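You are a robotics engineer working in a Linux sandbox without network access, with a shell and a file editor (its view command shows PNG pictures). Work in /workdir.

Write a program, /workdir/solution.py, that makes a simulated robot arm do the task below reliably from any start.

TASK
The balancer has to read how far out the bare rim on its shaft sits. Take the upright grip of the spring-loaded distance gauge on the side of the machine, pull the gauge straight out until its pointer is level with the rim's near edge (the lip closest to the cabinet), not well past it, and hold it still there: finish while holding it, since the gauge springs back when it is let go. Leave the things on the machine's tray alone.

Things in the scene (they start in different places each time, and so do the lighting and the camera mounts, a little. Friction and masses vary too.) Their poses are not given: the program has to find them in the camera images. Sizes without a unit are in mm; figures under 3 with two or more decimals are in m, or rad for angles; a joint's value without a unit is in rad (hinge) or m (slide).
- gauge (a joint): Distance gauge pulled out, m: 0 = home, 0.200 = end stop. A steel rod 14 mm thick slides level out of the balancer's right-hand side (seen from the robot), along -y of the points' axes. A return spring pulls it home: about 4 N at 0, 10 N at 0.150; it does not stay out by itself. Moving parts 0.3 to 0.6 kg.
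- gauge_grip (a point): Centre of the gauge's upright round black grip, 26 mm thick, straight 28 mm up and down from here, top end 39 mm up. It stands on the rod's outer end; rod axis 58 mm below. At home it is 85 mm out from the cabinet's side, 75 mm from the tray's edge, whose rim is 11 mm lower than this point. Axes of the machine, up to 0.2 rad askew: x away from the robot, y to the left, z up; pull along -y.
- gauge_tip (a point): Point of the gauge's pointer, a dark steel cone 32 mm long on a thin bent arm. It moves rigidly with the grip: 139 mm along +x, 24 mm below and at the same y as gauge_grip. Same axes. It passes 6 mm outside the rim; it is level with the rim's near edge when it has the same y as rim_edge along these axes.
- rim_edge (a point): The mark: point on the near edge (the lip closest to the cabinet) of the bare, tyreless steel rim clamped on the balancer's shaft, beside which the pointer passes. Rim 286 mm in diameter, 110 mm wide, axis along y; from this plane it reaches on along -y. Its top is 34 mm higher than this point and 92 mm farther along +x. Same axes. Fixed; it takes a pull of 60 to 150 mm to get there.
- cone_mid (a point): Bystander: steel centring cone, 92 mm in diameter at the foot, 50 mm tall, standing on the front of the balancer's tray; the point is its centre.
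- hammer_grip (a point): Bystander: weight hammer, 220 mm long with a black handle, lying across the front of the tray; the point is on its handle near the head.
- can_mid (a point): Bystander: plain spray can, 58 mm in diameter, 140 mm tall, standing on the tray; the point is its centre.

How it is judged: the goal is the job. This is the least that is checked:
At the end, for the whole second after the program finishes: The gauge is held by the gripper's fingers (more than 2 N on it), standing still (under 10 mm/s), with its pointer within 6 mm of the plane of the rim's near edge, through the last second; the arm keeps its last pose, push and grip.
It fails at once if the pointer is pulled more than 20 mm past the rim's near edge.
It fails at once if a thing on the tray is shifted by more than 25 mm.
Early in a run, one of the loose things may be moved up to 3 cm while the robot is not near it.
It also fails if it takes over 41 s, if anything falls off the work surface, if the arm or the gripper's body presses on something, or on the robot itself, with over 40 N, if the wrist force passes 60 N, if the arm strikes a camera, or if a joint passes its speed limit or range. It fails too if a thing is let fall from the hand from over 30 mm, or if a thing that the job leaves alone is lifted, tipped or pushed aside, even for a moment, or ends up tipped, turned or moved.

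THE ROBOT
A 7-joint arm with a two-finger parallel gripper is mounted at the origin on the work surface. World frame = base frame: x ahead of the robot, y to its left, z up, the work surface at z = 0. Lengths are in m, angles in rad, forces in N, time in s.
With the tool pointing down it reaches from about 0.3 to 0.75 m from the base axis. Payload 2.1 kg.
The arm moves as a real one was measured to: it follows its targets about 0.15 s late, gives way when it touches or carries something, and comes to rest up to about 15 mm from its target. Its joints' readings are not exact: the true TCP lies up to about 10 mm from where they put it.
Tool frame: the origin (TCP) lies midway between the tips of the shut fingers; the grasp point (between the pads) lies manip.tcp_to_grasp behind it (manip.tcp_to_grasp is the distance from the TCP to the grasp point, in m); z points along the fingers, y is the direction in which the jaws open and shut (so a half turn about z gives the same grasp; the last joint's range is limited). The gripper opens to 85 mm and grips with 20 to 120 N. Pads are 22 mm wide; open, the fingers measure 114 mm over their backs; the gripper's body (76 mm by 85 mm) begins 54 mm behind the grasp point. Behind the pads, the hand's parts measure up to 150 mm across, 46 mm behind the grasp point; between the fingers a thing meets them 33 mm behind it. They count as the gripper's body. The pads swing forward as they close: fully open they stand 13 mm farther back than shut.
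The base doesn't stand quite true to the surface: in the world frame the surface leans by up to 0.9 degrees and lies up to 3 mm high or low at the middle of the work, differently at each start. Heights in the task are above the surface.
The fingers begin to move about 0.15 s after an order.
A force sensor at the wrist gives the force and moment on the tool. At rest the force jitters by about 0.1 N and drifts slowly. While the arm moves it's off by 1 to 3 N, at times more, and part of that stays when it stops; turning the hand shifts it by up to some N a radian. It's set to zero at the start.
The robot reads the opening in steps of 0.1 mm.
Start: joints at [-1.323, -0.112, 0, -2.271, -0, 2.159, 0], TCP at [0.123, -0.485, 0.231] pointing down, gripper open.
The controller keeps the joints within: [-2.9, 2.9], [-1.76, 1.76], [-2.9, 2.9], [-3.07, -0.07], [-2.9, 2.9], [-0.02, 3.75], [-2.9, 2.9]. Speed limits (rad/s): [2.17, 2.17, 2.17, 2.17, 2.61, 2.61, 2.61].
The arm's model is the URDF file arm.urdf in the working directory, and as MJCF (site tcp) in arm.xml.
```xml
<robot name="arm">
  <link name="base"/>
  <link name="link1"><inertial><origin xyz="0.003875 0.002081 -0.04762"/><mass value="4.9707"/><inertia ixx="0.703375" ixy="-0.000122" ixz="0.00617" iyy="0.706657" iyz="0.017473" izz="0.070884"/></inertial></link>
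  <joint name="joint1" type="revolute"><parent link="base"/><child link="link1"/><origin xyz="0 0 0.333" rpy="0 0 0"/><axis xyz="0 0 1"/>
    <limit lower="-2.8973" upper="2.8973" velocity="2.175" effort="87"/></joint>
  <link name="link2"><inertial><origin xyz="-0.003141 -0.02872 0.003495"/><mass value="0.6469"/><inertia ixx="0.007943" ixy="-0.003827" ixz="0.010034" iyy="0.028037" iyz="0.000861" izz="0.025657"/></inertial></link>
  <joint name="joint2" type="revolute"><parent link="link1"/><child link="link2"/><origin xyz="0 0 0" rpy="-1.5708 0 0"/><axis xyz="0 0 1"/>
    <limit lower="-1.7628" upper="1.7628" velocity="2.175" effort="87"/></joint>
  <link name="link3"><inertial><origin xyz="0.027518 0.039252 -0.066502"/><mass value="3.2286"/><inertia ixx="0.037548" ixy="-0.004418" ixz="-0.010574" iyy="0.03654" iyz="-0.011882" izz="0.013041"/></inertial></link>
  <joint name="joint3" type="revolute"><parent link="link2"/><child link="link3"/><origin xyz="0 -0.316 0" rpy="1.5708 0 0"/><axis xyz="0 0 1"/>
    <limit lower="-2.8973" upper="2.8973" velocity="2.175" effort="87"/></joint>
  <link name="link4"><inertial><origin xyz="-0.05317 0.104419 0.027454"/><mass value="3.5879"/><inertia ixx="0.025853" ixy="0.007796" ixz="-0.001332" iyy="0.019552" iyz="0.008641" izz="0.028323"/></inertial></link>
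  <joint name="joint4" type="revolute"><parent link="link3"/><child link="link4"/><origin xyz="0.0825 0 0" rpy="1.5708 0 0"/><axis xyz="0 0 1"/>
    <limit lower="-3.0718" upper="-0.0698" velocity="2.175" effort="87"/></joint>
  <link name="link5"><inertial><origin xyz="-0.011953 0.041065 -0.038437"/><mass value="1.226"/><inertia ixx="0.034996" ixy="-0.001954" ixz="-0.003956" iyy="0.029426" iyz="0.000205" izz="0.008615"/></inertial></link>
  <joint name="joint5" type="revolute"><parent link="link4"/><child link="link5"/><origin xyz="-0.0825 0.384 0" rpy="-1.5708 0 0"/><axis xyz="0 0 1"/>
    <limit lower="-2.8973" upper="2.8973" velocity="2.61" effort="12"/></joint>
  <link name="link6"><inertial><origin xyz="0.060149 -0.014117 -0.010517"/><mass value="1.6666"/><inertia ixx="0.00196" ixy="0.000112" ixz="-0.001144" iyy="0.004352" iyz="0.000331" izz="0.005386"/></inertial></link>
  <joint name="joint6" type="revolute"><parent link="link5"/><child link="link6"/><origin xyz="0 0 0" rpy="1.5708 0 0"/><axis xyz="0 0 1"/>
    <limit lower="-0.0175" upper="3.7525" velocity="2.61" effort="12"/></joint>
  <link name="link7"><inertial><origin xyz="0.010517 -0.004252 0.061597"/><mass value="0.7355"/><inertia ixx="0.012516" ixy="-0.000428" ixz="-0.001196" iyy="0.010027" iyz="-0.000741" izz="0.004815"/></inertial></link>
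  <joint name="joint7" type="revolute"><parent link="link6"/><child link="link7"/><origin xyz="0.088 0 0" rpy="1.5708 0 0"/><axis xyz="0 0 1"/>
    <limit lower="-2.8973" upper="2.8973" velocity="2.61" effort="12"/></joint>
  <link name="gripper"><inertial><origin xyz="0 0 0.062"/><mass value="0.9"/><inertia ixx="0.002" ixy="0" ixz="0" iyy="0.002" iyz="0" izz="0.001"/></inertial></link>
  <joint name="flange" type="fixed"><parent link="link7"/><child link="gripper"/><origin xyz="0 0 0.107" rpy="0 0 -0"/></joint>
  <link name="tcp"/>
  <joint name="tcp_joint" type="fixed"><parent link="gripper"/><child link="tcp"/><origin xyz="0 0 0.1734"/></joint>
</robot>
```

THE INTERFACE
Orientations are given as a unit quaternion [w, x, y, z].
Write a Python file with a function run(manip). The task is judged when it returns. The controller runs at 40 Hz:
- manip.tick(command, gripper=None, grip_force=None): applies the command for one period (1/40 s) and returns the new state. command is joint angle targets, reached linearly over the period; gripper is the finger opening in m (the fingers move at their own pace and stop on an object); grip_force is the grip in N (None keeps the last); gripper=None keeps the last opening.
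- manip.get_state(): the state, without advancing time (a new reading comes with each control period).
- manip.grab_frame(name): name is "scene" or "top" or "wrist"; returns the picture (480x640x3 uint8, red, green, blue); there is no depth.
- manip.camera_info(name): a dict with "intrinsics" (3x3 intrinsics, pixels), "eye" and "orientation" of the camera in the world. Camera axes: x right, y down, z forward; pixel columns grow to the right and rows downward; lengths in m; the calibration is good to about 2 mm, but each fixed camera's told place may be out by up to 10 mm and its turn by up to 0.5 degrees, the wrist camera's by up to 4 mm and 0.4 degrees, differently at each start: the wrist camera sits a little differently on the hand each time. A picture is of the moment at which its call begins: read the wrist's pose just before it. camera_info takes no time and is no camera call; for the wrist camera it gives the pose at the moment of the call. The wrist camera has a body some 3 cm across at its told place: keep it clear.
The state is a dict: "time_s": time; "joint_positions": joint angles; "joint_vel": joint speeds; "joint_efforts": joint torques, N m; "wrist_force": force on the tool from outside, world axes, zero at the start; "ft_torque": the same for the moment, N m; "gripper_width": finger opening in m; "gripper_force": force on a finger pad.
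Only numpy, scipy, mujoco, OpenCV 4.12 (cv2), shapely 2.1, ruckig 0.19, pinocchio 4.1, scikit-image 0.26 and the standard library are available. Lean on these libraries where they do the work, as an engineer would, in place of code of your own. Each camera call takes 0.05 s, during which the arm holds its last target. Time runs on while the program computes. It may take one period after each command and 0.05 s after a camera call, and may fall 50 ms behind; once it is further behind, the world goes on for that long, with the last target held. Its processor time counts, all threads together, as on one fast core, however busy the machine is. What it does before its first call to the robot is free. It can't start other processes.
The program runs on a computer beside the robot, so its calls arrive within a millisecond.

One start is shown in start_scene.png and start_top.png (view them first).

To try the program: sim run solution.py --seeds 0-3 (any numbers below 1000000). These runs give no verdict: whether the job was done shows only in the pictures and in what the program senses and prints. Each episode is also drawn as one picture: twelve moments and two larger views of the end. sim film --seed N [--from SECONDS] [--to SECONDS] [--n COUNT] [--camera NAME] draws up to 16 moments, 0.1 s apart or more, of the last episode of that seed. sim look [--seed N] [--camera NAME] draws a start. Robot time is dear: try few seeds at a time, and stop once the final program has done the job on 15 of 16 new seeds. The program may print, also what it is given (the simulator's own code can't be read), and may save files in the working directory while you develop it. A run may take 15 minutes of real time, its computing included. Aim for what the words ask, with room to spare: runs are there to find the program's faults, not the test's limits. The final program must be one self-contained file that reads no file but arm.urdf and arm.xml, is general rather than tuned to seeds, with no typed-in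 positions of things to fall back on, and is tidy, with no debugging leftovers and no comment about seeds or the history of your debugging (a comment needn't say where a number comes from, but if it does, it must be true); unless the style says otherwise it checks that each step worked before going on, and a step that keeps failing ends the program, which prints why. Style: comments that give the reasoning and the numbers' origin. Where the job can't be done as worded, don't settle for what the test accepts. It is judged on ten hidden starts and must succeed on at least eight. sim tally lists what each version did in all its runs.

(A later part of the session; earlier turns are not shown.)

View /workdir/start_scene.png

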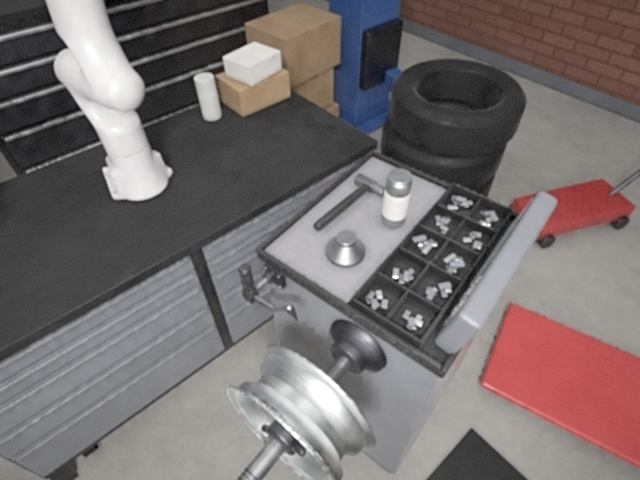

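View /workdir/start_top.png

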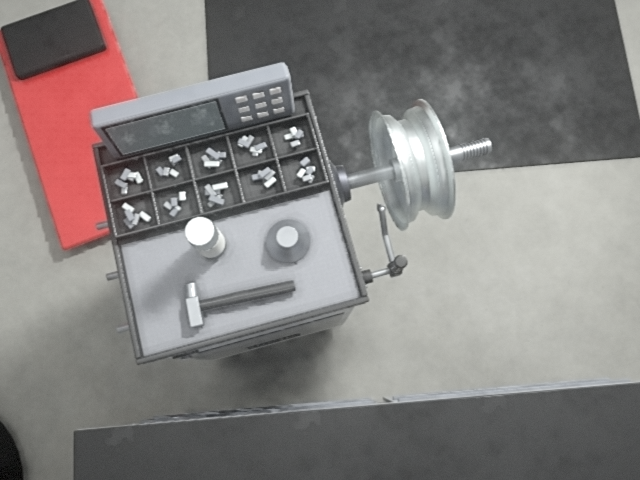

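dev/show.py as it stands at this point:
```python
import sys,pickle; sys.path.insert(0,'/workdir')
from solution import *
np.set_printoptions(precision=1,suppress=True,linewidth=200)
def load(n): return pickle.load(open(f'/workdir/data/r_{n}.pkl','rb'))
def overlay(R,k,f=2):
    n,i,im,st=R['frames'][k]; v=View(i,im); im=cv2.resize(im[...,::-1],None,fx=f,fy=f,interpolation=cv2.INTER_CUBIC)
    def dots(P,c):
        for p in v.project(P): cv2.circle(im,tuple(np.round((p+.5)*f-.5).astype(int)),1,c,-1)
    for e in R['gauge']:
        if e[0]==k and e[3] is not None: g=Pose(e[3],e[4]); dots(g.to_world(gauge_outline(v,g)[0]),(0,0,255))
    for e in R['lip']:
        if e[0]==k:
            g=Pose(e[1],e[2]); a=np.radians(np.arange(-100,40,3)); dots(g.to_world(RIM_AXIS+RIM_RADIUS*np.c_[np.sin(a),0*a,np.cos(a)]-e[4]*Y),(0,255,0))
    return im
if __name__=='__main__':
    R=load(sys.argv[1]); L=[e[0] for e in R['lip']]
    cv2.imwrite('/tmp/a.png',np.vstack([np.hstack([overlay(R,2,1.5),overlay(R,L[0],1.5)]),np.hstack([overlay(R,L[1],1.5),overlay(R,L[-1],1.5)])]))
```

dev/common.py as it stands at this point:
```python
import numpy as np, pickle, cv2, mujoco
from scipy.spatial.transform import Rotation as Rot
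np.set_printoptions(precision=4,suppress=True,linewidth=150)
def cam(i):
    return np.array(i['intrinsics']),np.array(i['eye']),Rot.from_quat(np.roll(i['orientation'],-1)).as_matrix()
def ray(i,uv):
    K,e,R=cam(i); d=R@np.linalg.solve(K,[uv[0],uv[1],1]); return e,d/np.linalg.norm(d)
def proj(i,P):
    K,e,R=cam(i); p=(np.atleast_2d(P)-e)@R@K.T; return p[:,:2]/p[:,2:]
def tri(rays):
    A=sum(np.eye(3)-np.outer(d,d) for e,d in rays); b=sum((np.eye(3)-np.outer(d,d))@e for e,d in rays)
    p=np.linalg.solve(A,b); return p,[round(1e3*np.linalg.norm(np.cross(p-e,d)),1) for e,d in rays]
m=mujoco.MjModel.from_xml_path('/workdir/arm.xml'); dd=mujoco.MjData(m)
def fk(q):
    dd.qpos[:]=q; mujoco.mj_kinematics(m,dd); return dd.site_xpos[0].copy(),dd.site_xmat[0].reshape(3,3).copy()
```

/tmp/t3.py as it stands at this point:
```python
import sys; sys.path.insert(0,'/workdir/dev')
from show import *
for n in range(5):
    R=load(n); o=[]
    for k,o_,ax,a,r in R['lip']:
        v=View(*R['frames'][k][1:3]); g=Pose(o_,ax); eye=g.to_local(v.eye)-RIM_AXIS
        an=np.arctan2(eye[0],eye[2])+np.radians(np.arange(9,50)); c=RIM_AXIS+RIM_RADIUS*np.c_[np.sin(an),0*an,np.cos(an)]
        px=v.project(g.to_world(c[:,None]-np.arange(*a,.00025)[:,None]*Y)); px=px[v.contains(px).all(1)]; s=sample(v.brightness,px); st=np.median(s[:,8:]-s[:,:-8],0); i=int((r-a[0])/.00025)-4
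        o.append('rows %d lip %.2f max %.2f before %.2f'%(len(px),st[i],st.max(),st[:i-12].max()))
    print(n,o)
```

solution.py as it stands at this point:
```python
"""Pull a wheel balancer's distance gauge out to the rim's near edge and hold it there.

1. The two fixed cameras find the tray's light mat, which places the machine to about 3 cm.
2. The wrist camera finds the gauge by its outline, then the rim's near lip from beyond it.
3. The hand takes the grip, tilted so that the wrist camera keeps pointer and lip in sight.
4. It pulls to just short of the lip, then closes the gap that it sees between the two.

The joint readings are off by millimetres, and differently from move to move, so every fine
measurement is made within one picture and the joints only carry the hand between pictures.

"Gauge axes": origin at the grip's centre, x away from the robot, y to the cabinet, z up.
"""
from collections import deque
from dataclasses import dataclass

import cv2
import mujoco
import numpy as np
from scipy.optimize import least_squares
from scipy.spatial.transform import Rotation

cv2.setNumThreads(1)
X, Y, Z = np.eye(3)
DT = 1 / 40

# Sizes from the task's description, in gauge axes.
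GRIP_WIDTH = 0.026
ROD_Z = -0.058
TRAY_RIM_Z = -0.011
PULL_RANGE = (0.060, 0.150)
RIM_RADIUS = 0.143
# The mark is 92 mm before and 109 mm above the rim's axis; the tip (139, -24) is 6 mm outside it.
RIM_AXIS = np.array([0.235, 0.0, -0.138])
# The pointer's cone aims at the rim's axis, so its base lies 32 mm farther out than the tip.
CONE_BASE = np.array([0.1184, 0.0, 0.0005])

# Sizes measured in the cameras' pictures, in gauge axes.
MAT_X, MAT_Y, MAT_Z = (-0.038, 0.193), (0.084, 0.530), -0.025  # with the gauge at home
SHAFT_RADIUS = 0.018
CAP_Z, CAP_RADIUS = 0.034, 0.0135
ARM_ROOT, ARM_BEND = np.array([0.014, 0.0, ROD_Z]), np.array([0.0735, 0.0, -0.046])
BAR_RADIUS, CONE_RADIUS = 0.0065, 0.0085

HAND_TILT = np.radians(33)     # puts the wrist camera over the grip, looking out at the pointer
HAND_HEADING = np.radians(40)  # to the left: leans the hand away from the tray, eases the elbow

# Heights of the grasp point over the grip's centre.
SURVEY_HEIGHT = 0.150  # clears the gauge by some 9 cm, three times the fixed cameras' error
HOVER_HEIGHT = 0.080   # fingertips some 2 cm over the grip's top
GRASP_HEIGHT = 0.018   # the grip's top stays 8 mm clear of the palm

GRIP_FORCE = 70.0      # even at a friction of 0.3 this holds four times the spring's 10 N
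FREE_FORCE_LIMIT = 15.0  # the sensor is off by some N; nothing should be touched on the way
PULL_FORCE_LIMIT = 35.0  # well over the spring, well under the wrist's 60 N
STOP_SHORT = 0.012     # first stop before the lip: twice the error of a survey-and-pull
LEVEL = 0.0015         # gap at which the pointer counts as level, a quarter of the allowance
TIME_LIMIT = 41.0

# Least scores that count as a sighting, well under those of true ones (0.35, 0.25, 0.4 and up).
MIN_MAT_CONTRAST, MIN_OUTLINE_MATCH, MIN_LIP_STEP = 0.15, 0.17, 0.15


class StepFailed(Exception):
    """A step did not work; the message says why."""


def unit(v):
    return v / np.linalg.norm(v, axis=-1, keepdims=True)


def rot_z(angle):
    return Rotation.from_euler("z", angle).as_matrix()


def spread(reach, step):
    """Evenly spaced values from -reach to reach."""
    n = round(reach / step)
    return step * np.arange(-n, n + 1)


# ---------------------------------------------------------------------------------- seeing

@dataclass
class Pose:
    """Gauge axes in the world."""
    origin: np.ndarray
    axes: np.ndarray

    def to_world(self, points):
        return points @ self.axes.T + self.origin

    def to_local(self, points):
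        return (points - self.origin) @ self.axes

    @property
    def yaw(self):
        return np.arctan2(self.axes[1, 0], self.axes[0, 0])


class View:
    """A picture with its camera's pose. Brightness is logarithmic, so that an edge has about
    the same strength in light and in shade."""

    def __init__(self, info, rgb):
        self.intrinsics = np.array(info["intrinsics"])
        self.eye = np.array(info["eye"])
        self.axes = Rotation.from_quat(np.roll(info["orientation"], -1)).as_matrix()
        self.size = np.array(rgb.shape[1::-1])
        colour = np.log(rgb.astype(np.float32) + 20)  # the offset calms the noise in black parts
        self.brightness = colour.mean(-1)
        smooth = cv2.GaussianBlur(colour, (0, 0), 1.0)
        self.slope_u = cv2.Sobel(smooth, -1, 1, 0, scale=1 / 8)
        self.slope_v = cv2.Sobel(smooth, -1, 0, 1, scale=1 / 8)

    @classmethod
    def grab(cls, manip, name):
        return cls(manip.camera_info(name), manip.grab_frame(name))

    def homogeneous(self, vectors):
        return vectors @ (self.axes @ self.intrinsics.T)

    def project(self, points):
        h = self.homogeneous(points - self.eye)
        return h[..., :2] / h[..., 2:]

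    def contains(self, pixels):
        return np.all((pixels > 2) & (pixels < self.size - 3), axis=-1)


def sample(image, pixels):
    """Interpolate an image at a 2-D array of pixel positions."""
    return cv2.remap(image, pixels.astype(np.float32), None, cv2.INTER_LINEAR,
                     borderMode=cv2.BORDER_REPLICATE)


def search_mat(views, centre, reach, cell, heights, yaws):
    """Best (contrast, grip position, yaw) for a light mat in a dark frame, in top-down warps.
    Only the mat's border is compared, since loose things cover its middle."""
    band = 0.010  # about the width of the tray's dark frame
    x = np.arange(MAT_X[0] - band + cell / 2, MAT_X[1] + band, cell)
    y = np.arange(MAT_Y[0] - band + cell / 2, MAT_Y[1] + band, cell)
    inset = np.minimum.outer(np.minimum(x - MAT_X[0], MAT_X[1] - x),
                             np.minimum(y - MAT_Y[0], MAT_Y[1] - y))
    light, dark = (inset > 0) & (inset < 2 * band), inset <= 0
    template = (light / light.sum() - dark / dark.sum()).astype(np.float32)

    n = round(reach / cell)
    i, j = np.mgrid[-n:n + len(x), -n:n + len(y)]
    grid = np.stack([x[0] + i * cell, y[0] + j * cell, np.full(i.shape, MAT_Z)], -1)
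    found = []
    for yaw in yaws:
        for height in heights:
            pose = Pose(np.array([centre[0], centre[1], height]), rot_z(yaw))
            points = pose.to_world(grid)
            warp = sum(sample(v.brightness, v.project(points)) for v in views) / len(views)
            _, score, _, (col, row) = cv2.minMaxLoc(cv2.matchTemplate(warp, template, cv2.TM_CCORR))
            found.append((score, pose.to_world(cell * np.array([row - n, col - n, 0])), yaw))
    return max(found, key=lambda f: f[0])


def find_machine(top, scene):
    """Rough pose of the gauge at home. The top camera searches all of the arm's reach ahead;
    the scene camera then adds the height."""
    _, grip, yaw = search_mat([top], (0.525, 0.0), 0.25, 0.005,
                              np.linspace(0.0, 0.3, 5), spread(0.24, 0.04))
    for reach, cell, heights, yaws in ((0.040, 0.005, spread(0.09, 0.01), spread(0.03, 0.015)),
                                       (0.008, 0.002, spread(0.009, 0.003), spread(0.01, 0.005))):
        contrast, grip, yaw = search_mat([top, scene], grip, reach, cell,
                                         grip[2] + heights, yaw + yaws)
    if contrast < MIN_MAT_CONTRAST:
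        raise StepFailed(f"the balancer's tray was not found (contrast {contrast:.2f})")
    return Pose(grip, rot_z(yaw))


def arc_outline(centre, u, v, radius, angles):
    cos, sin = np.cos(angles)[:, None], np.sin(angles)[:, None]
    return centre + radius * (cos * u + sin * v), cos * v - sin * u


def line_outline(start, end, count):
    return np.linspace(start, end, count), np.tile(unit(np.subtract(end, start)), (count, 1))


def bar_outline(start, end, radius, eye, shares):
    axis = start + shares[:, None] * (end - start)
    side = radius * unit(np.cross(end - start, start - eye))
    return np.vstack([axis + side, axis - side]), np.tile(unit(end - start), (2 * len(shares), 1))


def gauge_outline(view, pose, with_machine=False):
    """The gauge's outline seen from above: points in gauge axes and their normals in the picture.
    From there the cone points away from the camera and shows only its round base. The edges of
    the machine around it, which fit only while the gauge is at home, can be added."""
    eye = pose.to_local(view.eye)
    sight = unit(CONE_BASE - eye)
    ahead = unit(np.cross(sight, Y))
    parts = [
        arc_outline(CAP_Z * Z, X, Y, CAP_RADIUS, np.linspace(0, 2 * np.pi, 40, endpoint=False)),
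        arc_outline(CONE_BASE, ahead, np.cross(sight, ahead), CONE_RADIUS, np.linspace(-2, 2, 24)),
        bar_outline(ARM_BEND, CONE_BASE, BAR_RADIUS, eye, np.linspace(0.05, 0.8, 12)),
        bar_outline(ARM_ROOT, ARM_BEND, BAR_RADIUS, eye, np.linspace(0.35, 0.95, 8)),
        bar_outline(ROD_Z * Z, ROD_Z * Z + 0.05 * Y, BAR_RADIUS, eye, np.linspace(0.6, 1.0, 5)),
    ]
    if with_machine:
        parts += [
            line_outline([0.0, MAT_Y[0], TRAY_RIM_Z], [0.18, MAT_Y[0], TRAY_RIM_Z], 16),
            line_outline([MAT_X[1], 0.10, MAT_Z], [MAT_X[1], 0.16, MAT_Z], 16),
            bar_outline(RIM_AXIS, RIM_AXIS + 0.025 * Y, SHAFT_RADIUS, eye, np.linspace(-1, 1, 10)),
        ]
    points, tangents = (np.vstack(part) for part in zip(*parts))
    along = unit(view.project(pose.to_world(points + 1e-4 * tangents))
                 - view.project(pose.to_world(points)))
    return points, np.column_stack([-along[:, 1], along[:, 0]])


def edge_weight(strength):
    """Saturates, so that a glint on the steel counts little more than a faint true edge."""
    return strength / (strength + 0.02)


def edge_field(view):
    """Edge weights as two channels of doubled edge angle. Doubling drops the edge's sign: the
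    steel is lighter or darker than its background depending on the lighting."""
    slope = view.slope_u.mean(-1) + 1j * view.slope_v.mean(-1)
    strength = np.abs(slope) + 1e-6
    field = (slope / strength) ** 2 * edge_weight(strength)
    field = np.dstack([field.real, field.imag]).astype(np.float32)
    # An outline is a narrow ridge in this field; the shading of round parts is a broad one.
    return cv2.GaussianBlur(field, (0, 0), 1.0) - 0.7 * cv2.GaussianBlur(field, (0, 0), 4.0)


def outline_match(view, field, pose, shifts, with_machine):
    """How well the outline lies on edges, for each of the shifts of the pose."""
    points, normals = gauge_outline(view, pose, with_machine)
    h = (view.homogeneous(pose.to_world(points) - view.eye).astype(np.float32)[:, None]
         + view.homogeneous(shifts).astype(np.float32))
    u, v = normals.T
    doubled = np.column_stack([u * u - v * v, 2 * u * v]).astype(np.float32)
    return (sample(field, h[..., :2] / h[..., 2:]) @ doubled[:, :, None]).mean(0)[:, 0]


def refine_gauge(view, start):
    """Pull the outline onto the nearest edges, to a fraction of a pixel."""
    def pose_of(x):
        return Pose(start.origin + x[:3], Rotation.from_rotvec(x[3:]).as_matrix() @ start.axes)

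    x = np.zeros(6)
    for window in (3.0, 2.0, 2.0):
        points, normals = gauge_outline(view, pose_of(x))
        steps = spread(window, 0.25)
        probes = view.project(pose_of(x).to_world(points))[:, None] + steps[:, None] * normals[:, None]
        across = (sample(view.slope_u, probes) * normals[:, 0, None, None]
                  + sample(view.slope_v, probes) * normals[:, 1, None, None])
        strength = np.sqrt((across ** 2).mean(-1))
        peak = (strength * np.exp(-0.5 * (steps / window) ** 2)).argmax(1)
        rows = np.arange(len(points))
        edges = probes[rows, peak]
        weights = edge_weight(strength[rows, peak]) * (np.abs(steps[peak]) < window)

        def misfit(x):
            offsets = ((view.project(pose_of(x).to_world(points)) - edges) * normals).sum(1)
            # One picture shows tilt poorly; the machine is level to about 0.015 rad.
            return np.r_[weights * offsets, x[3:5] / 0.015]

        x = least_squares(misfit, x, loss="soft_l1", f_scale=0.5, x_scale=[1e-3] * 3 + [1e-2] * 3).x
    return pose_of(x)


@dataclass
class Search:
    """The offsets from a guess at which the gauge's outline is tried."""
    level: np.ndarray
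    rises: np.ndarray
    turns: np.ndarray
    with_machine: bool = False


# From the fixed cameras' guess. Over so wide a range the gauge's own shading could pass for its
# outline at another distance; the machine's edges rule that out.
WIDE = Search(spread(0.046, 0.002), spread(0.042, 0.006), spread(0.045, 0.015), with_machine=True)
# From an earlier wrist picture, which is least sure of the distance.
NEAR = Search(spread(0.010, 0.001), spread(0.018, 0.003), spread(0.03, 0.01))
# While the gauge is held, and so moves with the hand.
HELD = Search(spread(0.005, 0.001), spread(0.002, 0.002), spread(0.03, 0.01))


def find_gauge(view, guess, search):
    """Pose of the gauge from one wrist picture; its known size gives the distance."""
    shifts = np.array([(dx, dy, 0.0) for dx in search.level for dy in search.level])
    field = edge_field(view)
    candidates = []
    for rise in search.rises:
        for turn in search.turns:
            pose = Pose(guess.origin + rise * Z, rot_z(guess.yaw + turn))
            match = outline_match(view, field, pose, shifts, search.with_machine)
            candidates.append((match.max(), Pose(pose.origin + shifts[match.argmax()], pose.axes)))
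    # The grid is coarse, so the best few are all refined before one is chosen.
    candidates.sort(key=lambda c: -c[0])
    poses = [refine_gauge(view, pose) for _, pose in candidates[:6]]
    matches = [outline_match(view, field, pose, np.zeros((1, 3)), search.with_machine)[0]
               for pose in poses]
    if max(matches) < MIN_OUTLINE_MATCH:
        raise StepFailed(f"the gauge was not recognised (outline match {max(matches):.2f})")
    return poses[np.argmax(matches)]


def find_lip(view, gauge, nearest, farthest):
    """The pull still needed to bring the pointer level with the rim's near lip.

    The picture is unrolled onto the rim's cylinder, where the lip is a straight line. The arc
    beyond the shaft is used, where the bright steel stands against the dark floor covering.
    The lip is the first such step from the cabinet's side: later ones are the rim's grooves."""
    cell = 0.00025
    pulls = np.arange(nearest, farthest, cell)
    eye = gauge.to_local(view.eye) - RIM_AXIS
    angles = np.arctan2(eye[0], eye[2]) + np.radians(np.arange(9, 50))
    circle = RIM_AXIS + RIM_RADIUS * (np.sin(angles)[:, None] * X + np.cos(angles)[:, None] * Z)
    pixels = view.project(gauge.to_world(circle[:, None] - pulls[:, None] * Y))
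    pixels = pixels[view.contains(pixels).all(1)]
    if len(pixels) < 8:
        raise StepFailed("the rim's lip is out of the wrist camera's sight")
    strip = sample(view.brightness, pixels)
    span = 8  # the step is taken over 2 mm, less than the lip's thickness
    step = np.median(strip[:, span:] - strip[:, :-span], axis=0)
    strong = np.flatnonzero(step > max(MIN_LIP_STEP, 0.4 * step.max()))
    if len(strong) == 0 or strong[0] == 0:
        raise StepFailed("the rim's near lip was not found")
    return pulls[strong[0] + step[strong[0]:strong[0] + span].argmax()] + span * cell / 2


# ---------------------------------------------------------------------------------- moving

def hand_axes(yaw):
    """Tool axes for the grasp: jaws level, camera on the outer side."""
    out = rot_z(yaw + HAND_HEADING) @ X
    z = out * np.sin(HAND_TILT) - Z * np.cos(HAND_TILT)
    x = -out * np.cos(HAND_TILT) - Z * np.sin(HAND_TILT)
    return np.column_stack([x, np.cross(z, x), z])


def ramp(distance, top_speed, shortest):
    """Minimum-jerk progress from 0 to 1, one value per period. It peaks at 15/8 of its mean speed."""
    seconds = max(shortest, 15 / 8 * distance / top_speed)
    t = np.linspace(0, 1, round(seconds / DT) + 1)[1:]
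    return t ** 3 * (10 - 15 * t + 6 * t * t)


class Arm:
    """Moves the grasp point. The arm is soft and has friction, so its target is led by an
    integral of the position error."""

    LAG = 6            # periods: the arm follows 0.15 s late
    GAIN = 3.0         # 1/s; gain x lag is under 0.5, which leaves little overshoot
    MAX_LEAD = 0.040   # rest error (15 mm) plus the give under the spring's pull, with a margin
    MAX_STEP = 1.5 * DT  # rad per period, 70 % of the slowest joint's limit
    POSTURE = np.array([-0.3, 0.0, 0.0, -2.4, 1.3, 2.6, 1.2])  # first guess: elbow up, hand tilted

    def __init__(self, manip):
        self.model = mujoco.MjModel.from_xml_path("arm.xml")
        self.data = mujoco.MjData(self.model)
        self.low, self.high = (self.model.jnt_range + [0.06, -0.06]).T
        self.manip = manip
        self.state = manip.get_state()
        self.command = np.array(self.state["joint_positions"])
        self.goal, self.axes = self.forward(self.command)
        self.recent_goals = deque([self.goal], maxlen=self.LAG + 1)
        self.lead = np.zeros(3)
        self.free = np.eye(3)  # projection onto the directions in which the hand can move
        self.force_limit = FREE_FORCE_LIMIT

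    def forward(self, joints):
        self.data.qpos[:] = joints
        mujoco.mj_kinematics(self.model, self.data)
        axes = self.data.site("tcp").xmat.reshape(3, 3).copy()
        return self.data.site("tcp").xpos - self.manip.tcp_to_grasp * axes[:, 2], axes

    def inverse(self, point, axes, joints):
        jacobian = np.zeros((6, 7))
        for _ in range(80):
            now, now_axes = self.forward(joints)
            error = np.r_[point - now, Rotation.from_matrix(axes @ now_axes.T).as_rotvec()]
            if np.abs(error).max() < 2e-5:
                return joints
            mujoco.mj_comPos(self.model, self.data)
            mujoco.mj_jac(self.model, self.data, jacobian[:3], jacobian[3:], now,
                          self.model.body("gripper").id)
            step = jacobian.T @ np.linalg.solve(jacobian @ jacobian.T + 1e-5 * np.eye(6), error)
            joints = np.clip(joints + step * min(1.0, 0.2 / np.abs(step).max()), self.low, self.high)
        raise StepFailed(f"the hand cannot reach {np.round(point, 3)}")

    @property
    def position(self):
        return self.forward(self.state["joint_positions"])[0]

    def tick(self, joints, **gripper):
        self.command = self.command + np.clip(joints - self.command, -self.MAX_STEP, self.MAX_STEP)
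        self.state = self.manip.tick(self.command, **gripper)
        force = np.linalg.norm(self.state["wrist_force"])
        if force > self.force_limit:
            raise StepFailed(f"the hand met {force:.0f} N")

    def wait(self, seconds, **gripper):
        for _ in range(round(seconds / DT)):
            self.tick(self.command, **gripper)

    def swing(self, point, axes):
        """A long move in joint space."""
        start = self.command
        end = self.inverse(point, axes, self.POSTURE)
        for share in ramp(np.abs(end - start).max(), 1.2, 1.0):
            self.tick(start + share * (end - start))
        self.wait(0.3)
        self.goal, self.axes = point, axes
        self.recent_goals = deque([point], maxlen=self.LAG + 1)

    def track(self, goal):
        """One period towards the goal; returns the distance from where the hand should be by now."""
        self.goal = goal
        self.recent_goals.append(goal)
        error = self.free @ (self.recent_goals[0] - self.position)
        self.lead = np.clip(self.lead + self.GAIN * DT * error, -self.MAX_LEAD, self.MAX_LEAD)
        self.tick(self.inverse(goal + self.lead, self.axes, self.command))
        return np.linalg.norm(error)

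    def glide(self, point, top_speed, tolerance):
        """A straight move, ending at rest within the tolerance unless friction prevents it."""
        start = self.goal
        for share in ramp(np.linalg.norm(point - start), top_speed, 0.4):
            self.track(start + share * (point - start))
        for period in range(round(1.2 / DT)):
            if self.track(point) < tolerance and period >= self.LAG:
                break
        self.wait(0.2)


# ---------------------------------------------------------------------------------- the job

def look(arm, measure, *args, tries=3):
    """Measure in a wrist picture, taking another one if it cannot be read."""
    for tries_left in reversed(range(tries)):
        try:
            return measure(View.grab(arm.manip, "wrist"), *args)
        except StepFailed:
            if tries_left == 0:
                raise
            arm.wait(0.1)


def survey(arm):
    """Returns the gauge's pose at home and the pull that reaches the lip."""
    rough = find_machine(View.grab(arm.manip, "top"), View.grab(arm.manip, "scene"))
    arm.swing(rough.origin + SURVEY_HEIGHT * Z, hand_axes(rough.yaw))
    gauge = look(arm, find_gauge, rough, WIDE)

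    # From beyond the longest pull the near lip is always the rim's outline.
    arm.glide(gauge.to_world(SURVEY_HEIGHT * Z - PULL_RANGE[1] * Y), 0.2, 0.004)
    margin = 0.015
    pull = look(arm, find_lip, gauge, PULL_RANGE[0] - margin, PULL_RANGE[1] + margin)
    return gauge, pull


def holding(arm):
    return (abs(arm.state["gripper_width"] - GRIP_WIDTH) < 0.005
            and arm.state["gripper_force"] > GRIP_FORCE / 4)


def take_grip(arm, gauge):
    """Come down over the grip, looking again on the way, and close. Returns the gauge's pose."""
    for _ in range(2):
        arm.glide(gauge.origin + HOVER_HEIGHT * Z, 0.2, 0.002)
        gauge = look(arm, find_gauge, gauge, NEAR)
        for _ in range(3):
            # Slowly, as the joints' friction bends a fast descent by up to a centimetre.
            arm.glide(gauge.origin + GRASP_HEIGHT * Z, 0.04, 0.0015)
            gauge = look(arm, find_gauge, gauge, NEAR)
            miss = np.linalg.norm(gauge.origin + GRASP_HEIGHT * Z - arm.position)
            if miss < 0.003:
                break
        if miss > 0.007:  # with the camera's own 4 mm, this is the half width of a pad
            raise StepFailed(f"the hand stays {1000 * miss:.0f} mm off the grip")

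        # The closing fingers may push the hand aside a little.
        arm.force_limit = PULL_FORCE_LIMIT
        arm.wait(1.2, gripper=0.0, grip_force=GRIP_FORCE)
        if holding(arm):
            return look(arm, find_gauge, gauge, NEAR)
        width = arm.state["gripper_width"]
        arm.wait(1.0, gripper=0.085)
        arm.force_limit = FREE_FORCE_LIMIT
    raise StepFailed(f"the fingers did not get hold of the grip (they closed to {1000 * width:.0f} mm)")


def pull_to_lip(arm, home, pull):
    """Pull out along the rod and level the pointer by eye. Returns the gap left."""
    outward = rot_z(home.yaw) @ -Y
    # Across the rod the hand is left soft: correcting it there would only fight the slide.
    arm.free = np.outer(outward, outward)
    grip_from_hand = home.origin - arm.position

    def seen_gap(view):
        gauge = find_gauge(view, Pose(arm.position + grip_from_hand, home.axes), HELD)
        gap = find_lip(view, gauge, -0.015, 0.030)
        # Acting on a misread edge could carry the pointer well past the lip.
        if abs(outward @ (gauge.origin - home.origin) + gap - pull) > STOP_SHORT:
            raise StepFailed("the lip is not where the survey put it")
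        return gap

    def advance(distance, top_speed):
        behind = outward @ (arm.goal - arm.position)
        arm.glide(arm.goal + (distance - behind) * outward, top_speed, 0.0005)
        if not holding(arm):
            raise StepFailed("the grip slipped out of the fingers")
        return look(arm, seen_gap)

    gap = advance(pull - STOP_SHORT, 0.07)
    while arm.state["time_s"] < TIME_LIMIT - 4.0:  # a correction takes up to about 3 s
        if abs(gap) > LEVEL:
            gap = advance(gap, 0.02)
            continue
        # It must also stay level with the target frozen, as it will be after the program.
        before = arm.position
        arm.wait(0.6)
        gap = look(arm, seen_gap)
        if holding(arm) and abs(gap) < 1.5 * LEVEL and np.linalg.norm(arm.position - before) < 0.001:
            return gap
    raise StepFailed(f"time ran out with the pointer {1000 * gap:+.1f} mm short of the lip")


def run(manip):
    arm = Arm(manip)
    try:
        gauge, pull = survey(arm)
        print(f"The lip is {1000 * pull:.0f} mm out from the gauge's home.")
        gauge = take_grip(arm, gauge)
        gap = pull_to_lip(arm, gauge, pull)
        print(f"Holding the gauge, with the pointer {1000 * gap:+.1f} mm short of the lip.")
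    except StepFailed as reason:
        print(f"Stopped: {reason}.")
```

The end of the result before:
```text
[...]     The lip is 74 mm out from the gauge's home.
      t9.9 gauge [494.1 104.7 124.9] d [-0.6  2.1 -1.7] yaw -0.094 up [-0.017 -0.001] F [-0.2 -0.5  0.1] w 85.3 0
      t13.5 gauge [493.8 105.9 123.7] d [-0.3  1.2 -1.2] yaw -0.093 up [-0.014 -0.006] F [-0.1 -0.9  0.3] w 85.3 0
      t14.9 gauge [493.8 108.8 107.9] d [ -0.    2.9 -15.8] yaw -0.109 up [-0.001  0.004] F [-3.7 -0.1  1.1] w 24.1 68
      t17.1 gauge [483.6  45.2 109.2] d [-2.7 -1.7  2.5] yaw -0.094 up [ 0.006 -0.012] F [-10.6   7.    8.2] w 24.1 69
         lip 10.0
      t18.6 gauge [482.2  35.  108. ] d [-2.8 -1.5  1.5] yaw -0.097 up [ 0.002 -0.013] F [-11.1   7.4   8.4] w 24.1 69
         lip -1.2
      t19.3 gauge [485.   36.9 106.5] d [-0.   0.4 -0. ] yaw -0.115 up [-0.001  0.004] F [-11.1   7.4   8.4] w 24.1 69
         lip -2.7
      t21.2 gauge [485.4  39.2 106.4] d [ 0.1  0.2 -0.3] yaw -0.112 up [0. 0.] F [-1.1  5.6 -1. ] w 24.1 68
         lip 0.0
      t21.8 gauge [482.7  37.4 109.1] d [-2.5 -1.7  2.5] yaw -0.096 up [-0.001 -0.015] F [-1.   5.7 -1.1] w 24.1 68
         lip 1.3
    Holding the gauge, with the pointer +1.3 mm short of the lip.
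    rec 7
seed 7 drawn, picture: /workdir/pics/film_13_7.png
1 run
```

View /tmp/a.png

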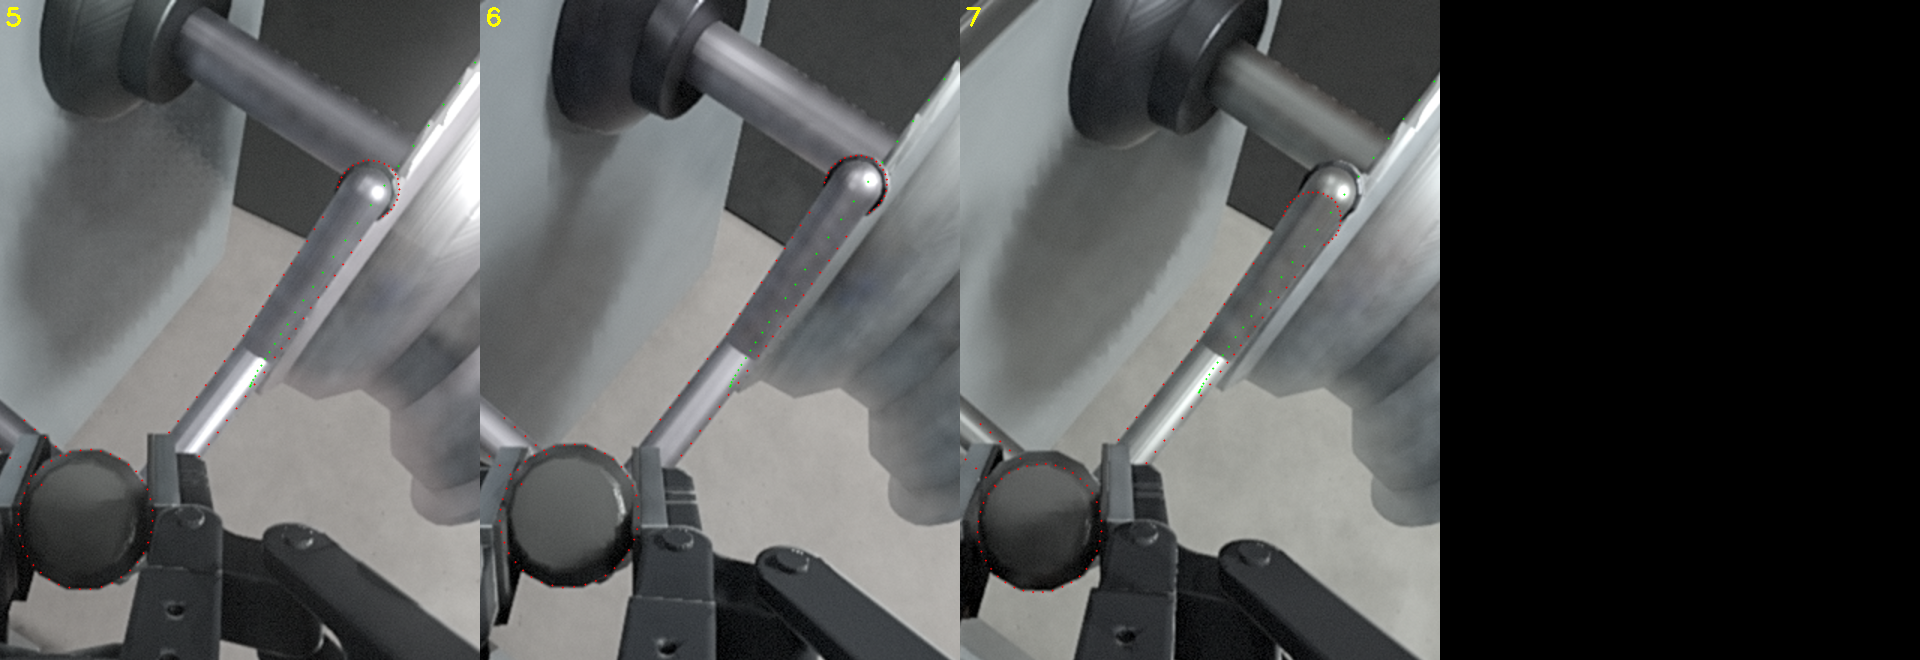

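```bash
cd /workdir; python - <<'E'
s=open('solution.py').read()
def rep(a,b):
    global s
    assert s.count(a)==1,a
    s=s.replace(a,b)
rep('''# From an earlier wrist picture, which is least sure of the distance.
NEAR = Search(spread(0.010, 0.001), spread(0.018, 0.003), spread(0.03, 0.01))
# While the gauge is held, and so moves with the hand.
HELD = Search(spread(0.005, 0.001), spread(0.002, 0.002), spread(0.03, 0.01))
''','''# From the first wrist picture, which is least sure of the distance.
MEDIUM = Search(spread(0.010, 0.001), spread(0.018, 0.003), spread(0.03, 0.01), with_machine=True)
# From a close picture.
NARROW = Search(spread(0.008, 0.001), spread(0.006, 0.003), spread(0.02, 0.01))
# In the shut fingers, whose pads hide the cap's sides: the distance is known by then.
HELD = Search(spread(0.005, 0.001), np.zeros(1), spread(0.02, 0.01))
''')
rep('''0.2, 0.002)
        gauge = look(arm, find_gauge, gauge, NEAR)''','''0.2, 0.002)
        gauge = look(arm, find_gauge, gauge, MEDIUM)''')
rep("gauge = look(arm, find_gauge, gauge, NEAR)","gauge = look(arm, find_gauge, gauge, NARROW)")
rep("return look(arm, find_gauge, gauge, NEAR)","return look(arm, find_gauge, gauge, HELD)")
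rep('''    angles = np.arctan2(eye[0], eye[2]) + np.radians(np.arange(9, 50))
''','''    # Shaft and pointer lie within 5 degrees of the line from the camera to the rim's axis.
    angles = np.arctan2(eye[0], eye[2]) + np.radians(np.arange(6, 50, 0.5))
''')
rep("if len(pixels) < 8:","if len(pixels) < 10:")
open('solution.py','w').write(s)
E
cat > /tmp/t3.py <<'E'
import sys; sys.path.insert(0,'/workdir/dev')
from show import *
from common import fk
def pos(st):
    p,A=fk(st['joint_positions']); return p-.0187*A[:,2]
def M(v,g,w=False): return outline_match(v,edge_field(v),g,np.zeros((1,3)),w)[0]
for n in sys.argv[1:]:
    R=load(n); G=R['gauge']; g=Pose(G[0][3],G[0][4]); home=None; print('rec',n,g.origin*1e3,'survey %.1f'%(R['lip'][0][-1]*1e3))
    for j,e in enumerate(G[1:]):
        _,i,im,st=R['frames'][e[0]]; v=View(i,im)
        if home is None:
            s=MEDIUM if j==0 else NARROW if st['gripper_width']>.05 else HELD
            g=find_gauge(v,g,s); print('   ',g.origin*1e3,'%.3f m %.2f'%(g.yaw,M(v,g,s.with_machine)))
            if s is HELD: home=g; rel=g.origin-pos(st); p0=pos(st); out=rot_z(g.yaw)@-Y
        else:
            g=find_gauge(v,Pose(pos(st)+rel,home.axes),HELD); gap=find_lip(v,g,-.015,.03)
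            print('      d',(g.origin-pos(st)-rel)*1e3,'%.3f m %.2f gap %.1f total %.1f'%(g.yaw,M(v,g),gap*1e3,(gap+out@(pos(st)-p0))*1e3))
E
python /tmp/t3.py 0 1 2 3 4 5 6 7
```

```text
rec 0 [470.2934  21.1934 127.5693] survey 71.8
    [470.6932  22.2902 124.8516] -0.177 m 0.33
    [470.1497  22.8861 123.6557] -0.181 m 0.37
    [470.21    22.9352 123.4891] -0.180 m 0.35
    [470.2101  23.2407 123.4311] -0.183 m 0.31
      d [-0.0195 -0.36    0.4876] -0.176 m 0.29 gap 8.5 total 68.3
      d [-0.0214 -0.3771 -0.0972] -0.173 m 0.31 gap 0.0 total 68.9
      d [-0.0331 -0.3605 -0.1284] -0.173 m 0.31 gap 0.0 total 68.9
rec 1 [577.6151  63.7302 120.2279] survey 114.0
    [576.6786  64.2291 119.0505] 0.183 m 0.27
    [576.3744  65.0226 121.6062] 0.193 m 0.31
    [576.421   64.9989 121.5841] 0.196 m 0.31
    [576.3367  65.0087 121.8676] 0.195 m 0.29
      d [-0.0695  0.0285 -0.3712] 0.193 m 0.27 gap 10.8 total 112.6
      d [-0.1014  0.0204 -0.32  ] 0.194 m 0.25 gap 0.0 total 113.0
      d [-0.0471  0.0803 -0.5642] 0.193 m 0.25 gap -0.2 total 112.8
rec 2 [518.9705  85.2285 131.3145] survey 119.5
    [519.97    84.7654 128.2021] -0.068 m 0.31
    [520.38    86.1577 120.343 ] -0.069 m 0.38
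    [520.302   86.1161 120.3641] -0.068 m 0.39
    [520.246   86.0302 121.0074] -0.067 m 0.32
      d [-0.1742 -0.2665  0.4489] -0.065 m 0.28 gap 10.0 total 117.4
      d [-0.2527  0.3395  0.3575] -0.073 m 0.29 gap -1.2 total 116.7
      d [-0.2113  0.3156  0.2367] -0.072 m 0.28 gap -1.0 total 117.0
rec 3 [449.0054  18.4718 120.478 ] survey 87.5
    [448.8292  20.3079 117.6654] -0.155 m 0.37
    [448.12    21.0233 117.2756] -0.159 m 0.36
    [448.1396  21.3007 116.8507] -0.162 m 0.30
      d [ 0.0584 -0.4566  0.5824] -0.152 m 0.27 gap 9.3 total 85.0
      d [-0.6087  0.0129  0.081 ] -0.155 m 0.28 gap -0.7 total 84.8
      d [-0.0628 -0.2529  0.2162] -0.152 m 0.27 gap -0.2 total 85.3
rec 4 [492.198  -30.9129 118.7051] survey 113.0
    [492.119  -30.0023 120.419 ] 0.047 m 0.34
    [491.6779 -28.416  117.737 ] 0.040 m 0.37
    [491.7236 -28.3462 117.8116] 0.041 m 0.38
    [491.9094 -28.5052 117.159 ] 0.043 m 0.30
      d [-0.6755  0.3003  0.3731] 0.039 m 0.29 gap 9.8 total 110.8
      d [-0.7094 -0.0801  0.7311] 0.052 m 0.26 gap 1.0 total 112.5
      d [-0.7561  0.0825  0.4322] 0.048 m 0.26 gap 0.5 total 112.0
rec 5 [507.6708  56.8673 125.4799] survey 118.5
    [507.3978  58.3022 126.6733] -0.150 m 0.32
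    [506.9888  59.8447 124.2918] -0.160 m 0.36
    [507.1353  59.6552 124.6877] -0.158 m 0.32
      d [ 0.0859 -0.1173  0.239 ] -0.155 m 0.30 gap 10.5 total 117.0
      d [ 0.0246 -0.2098 -0.7313] -0.148 m 0.29 gap 0.8 total 118.2
      d [ 0.0573 -0.1965 -0.4414] -0.149 m 0.29 gap 0.5 total 118.0
rec 6 [506.0169  -0.3604 129.9533] survey 95.8
    [505.3717   1.784  123.5586] -0.038 m 0.30
    [505.2309   2.9307 125.9495] -0.038 m 0.36
    [505.5838   2.6657 126.6906] -0.033 m 0.31
      d [-0.0254 -0.1501  0.0785] -0.030 m 0.32 gap 11.0 total 94.6
      d [-0.0667 -0.0942  0.2971] -0.030 m 0.33 gap -0.2 total 94.6
      d [-0.0024 -0.0571 -0.0218] -0.030 m 0.32 gap -0.2 total 94.6
rec 7 [494.6931 102.6199 126.6377] survey 74.3
    [494.2697 104.494  125.7871] -0.094 m 0.33
    [493.7719 105.9657 123.7269] -0.095 m 0.38
    [493.7448 106.348  122.7902] -0.101 m 0.30
      d [-0.914  -0.1778  1.2495] -0.093 m 0.28 gap 10.0 total 72.3
      d [ 0.1194 -0.4288 -1.1709] -0.088 m 0.31 gap 0.3 total 73.0
      d [ 0.0759 -0.4018 -1.1336] -0.088 m 0.31 gap 0.3 total 73.0
      d [ 0.114  -0.3648 -1.1558] -0.088 m 0.28 gap 2.8 total 73.0
      d [-0.0414 -0.2216 -0.6948] -0.090 m 0.28 gap 2.5 total 72.7
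```

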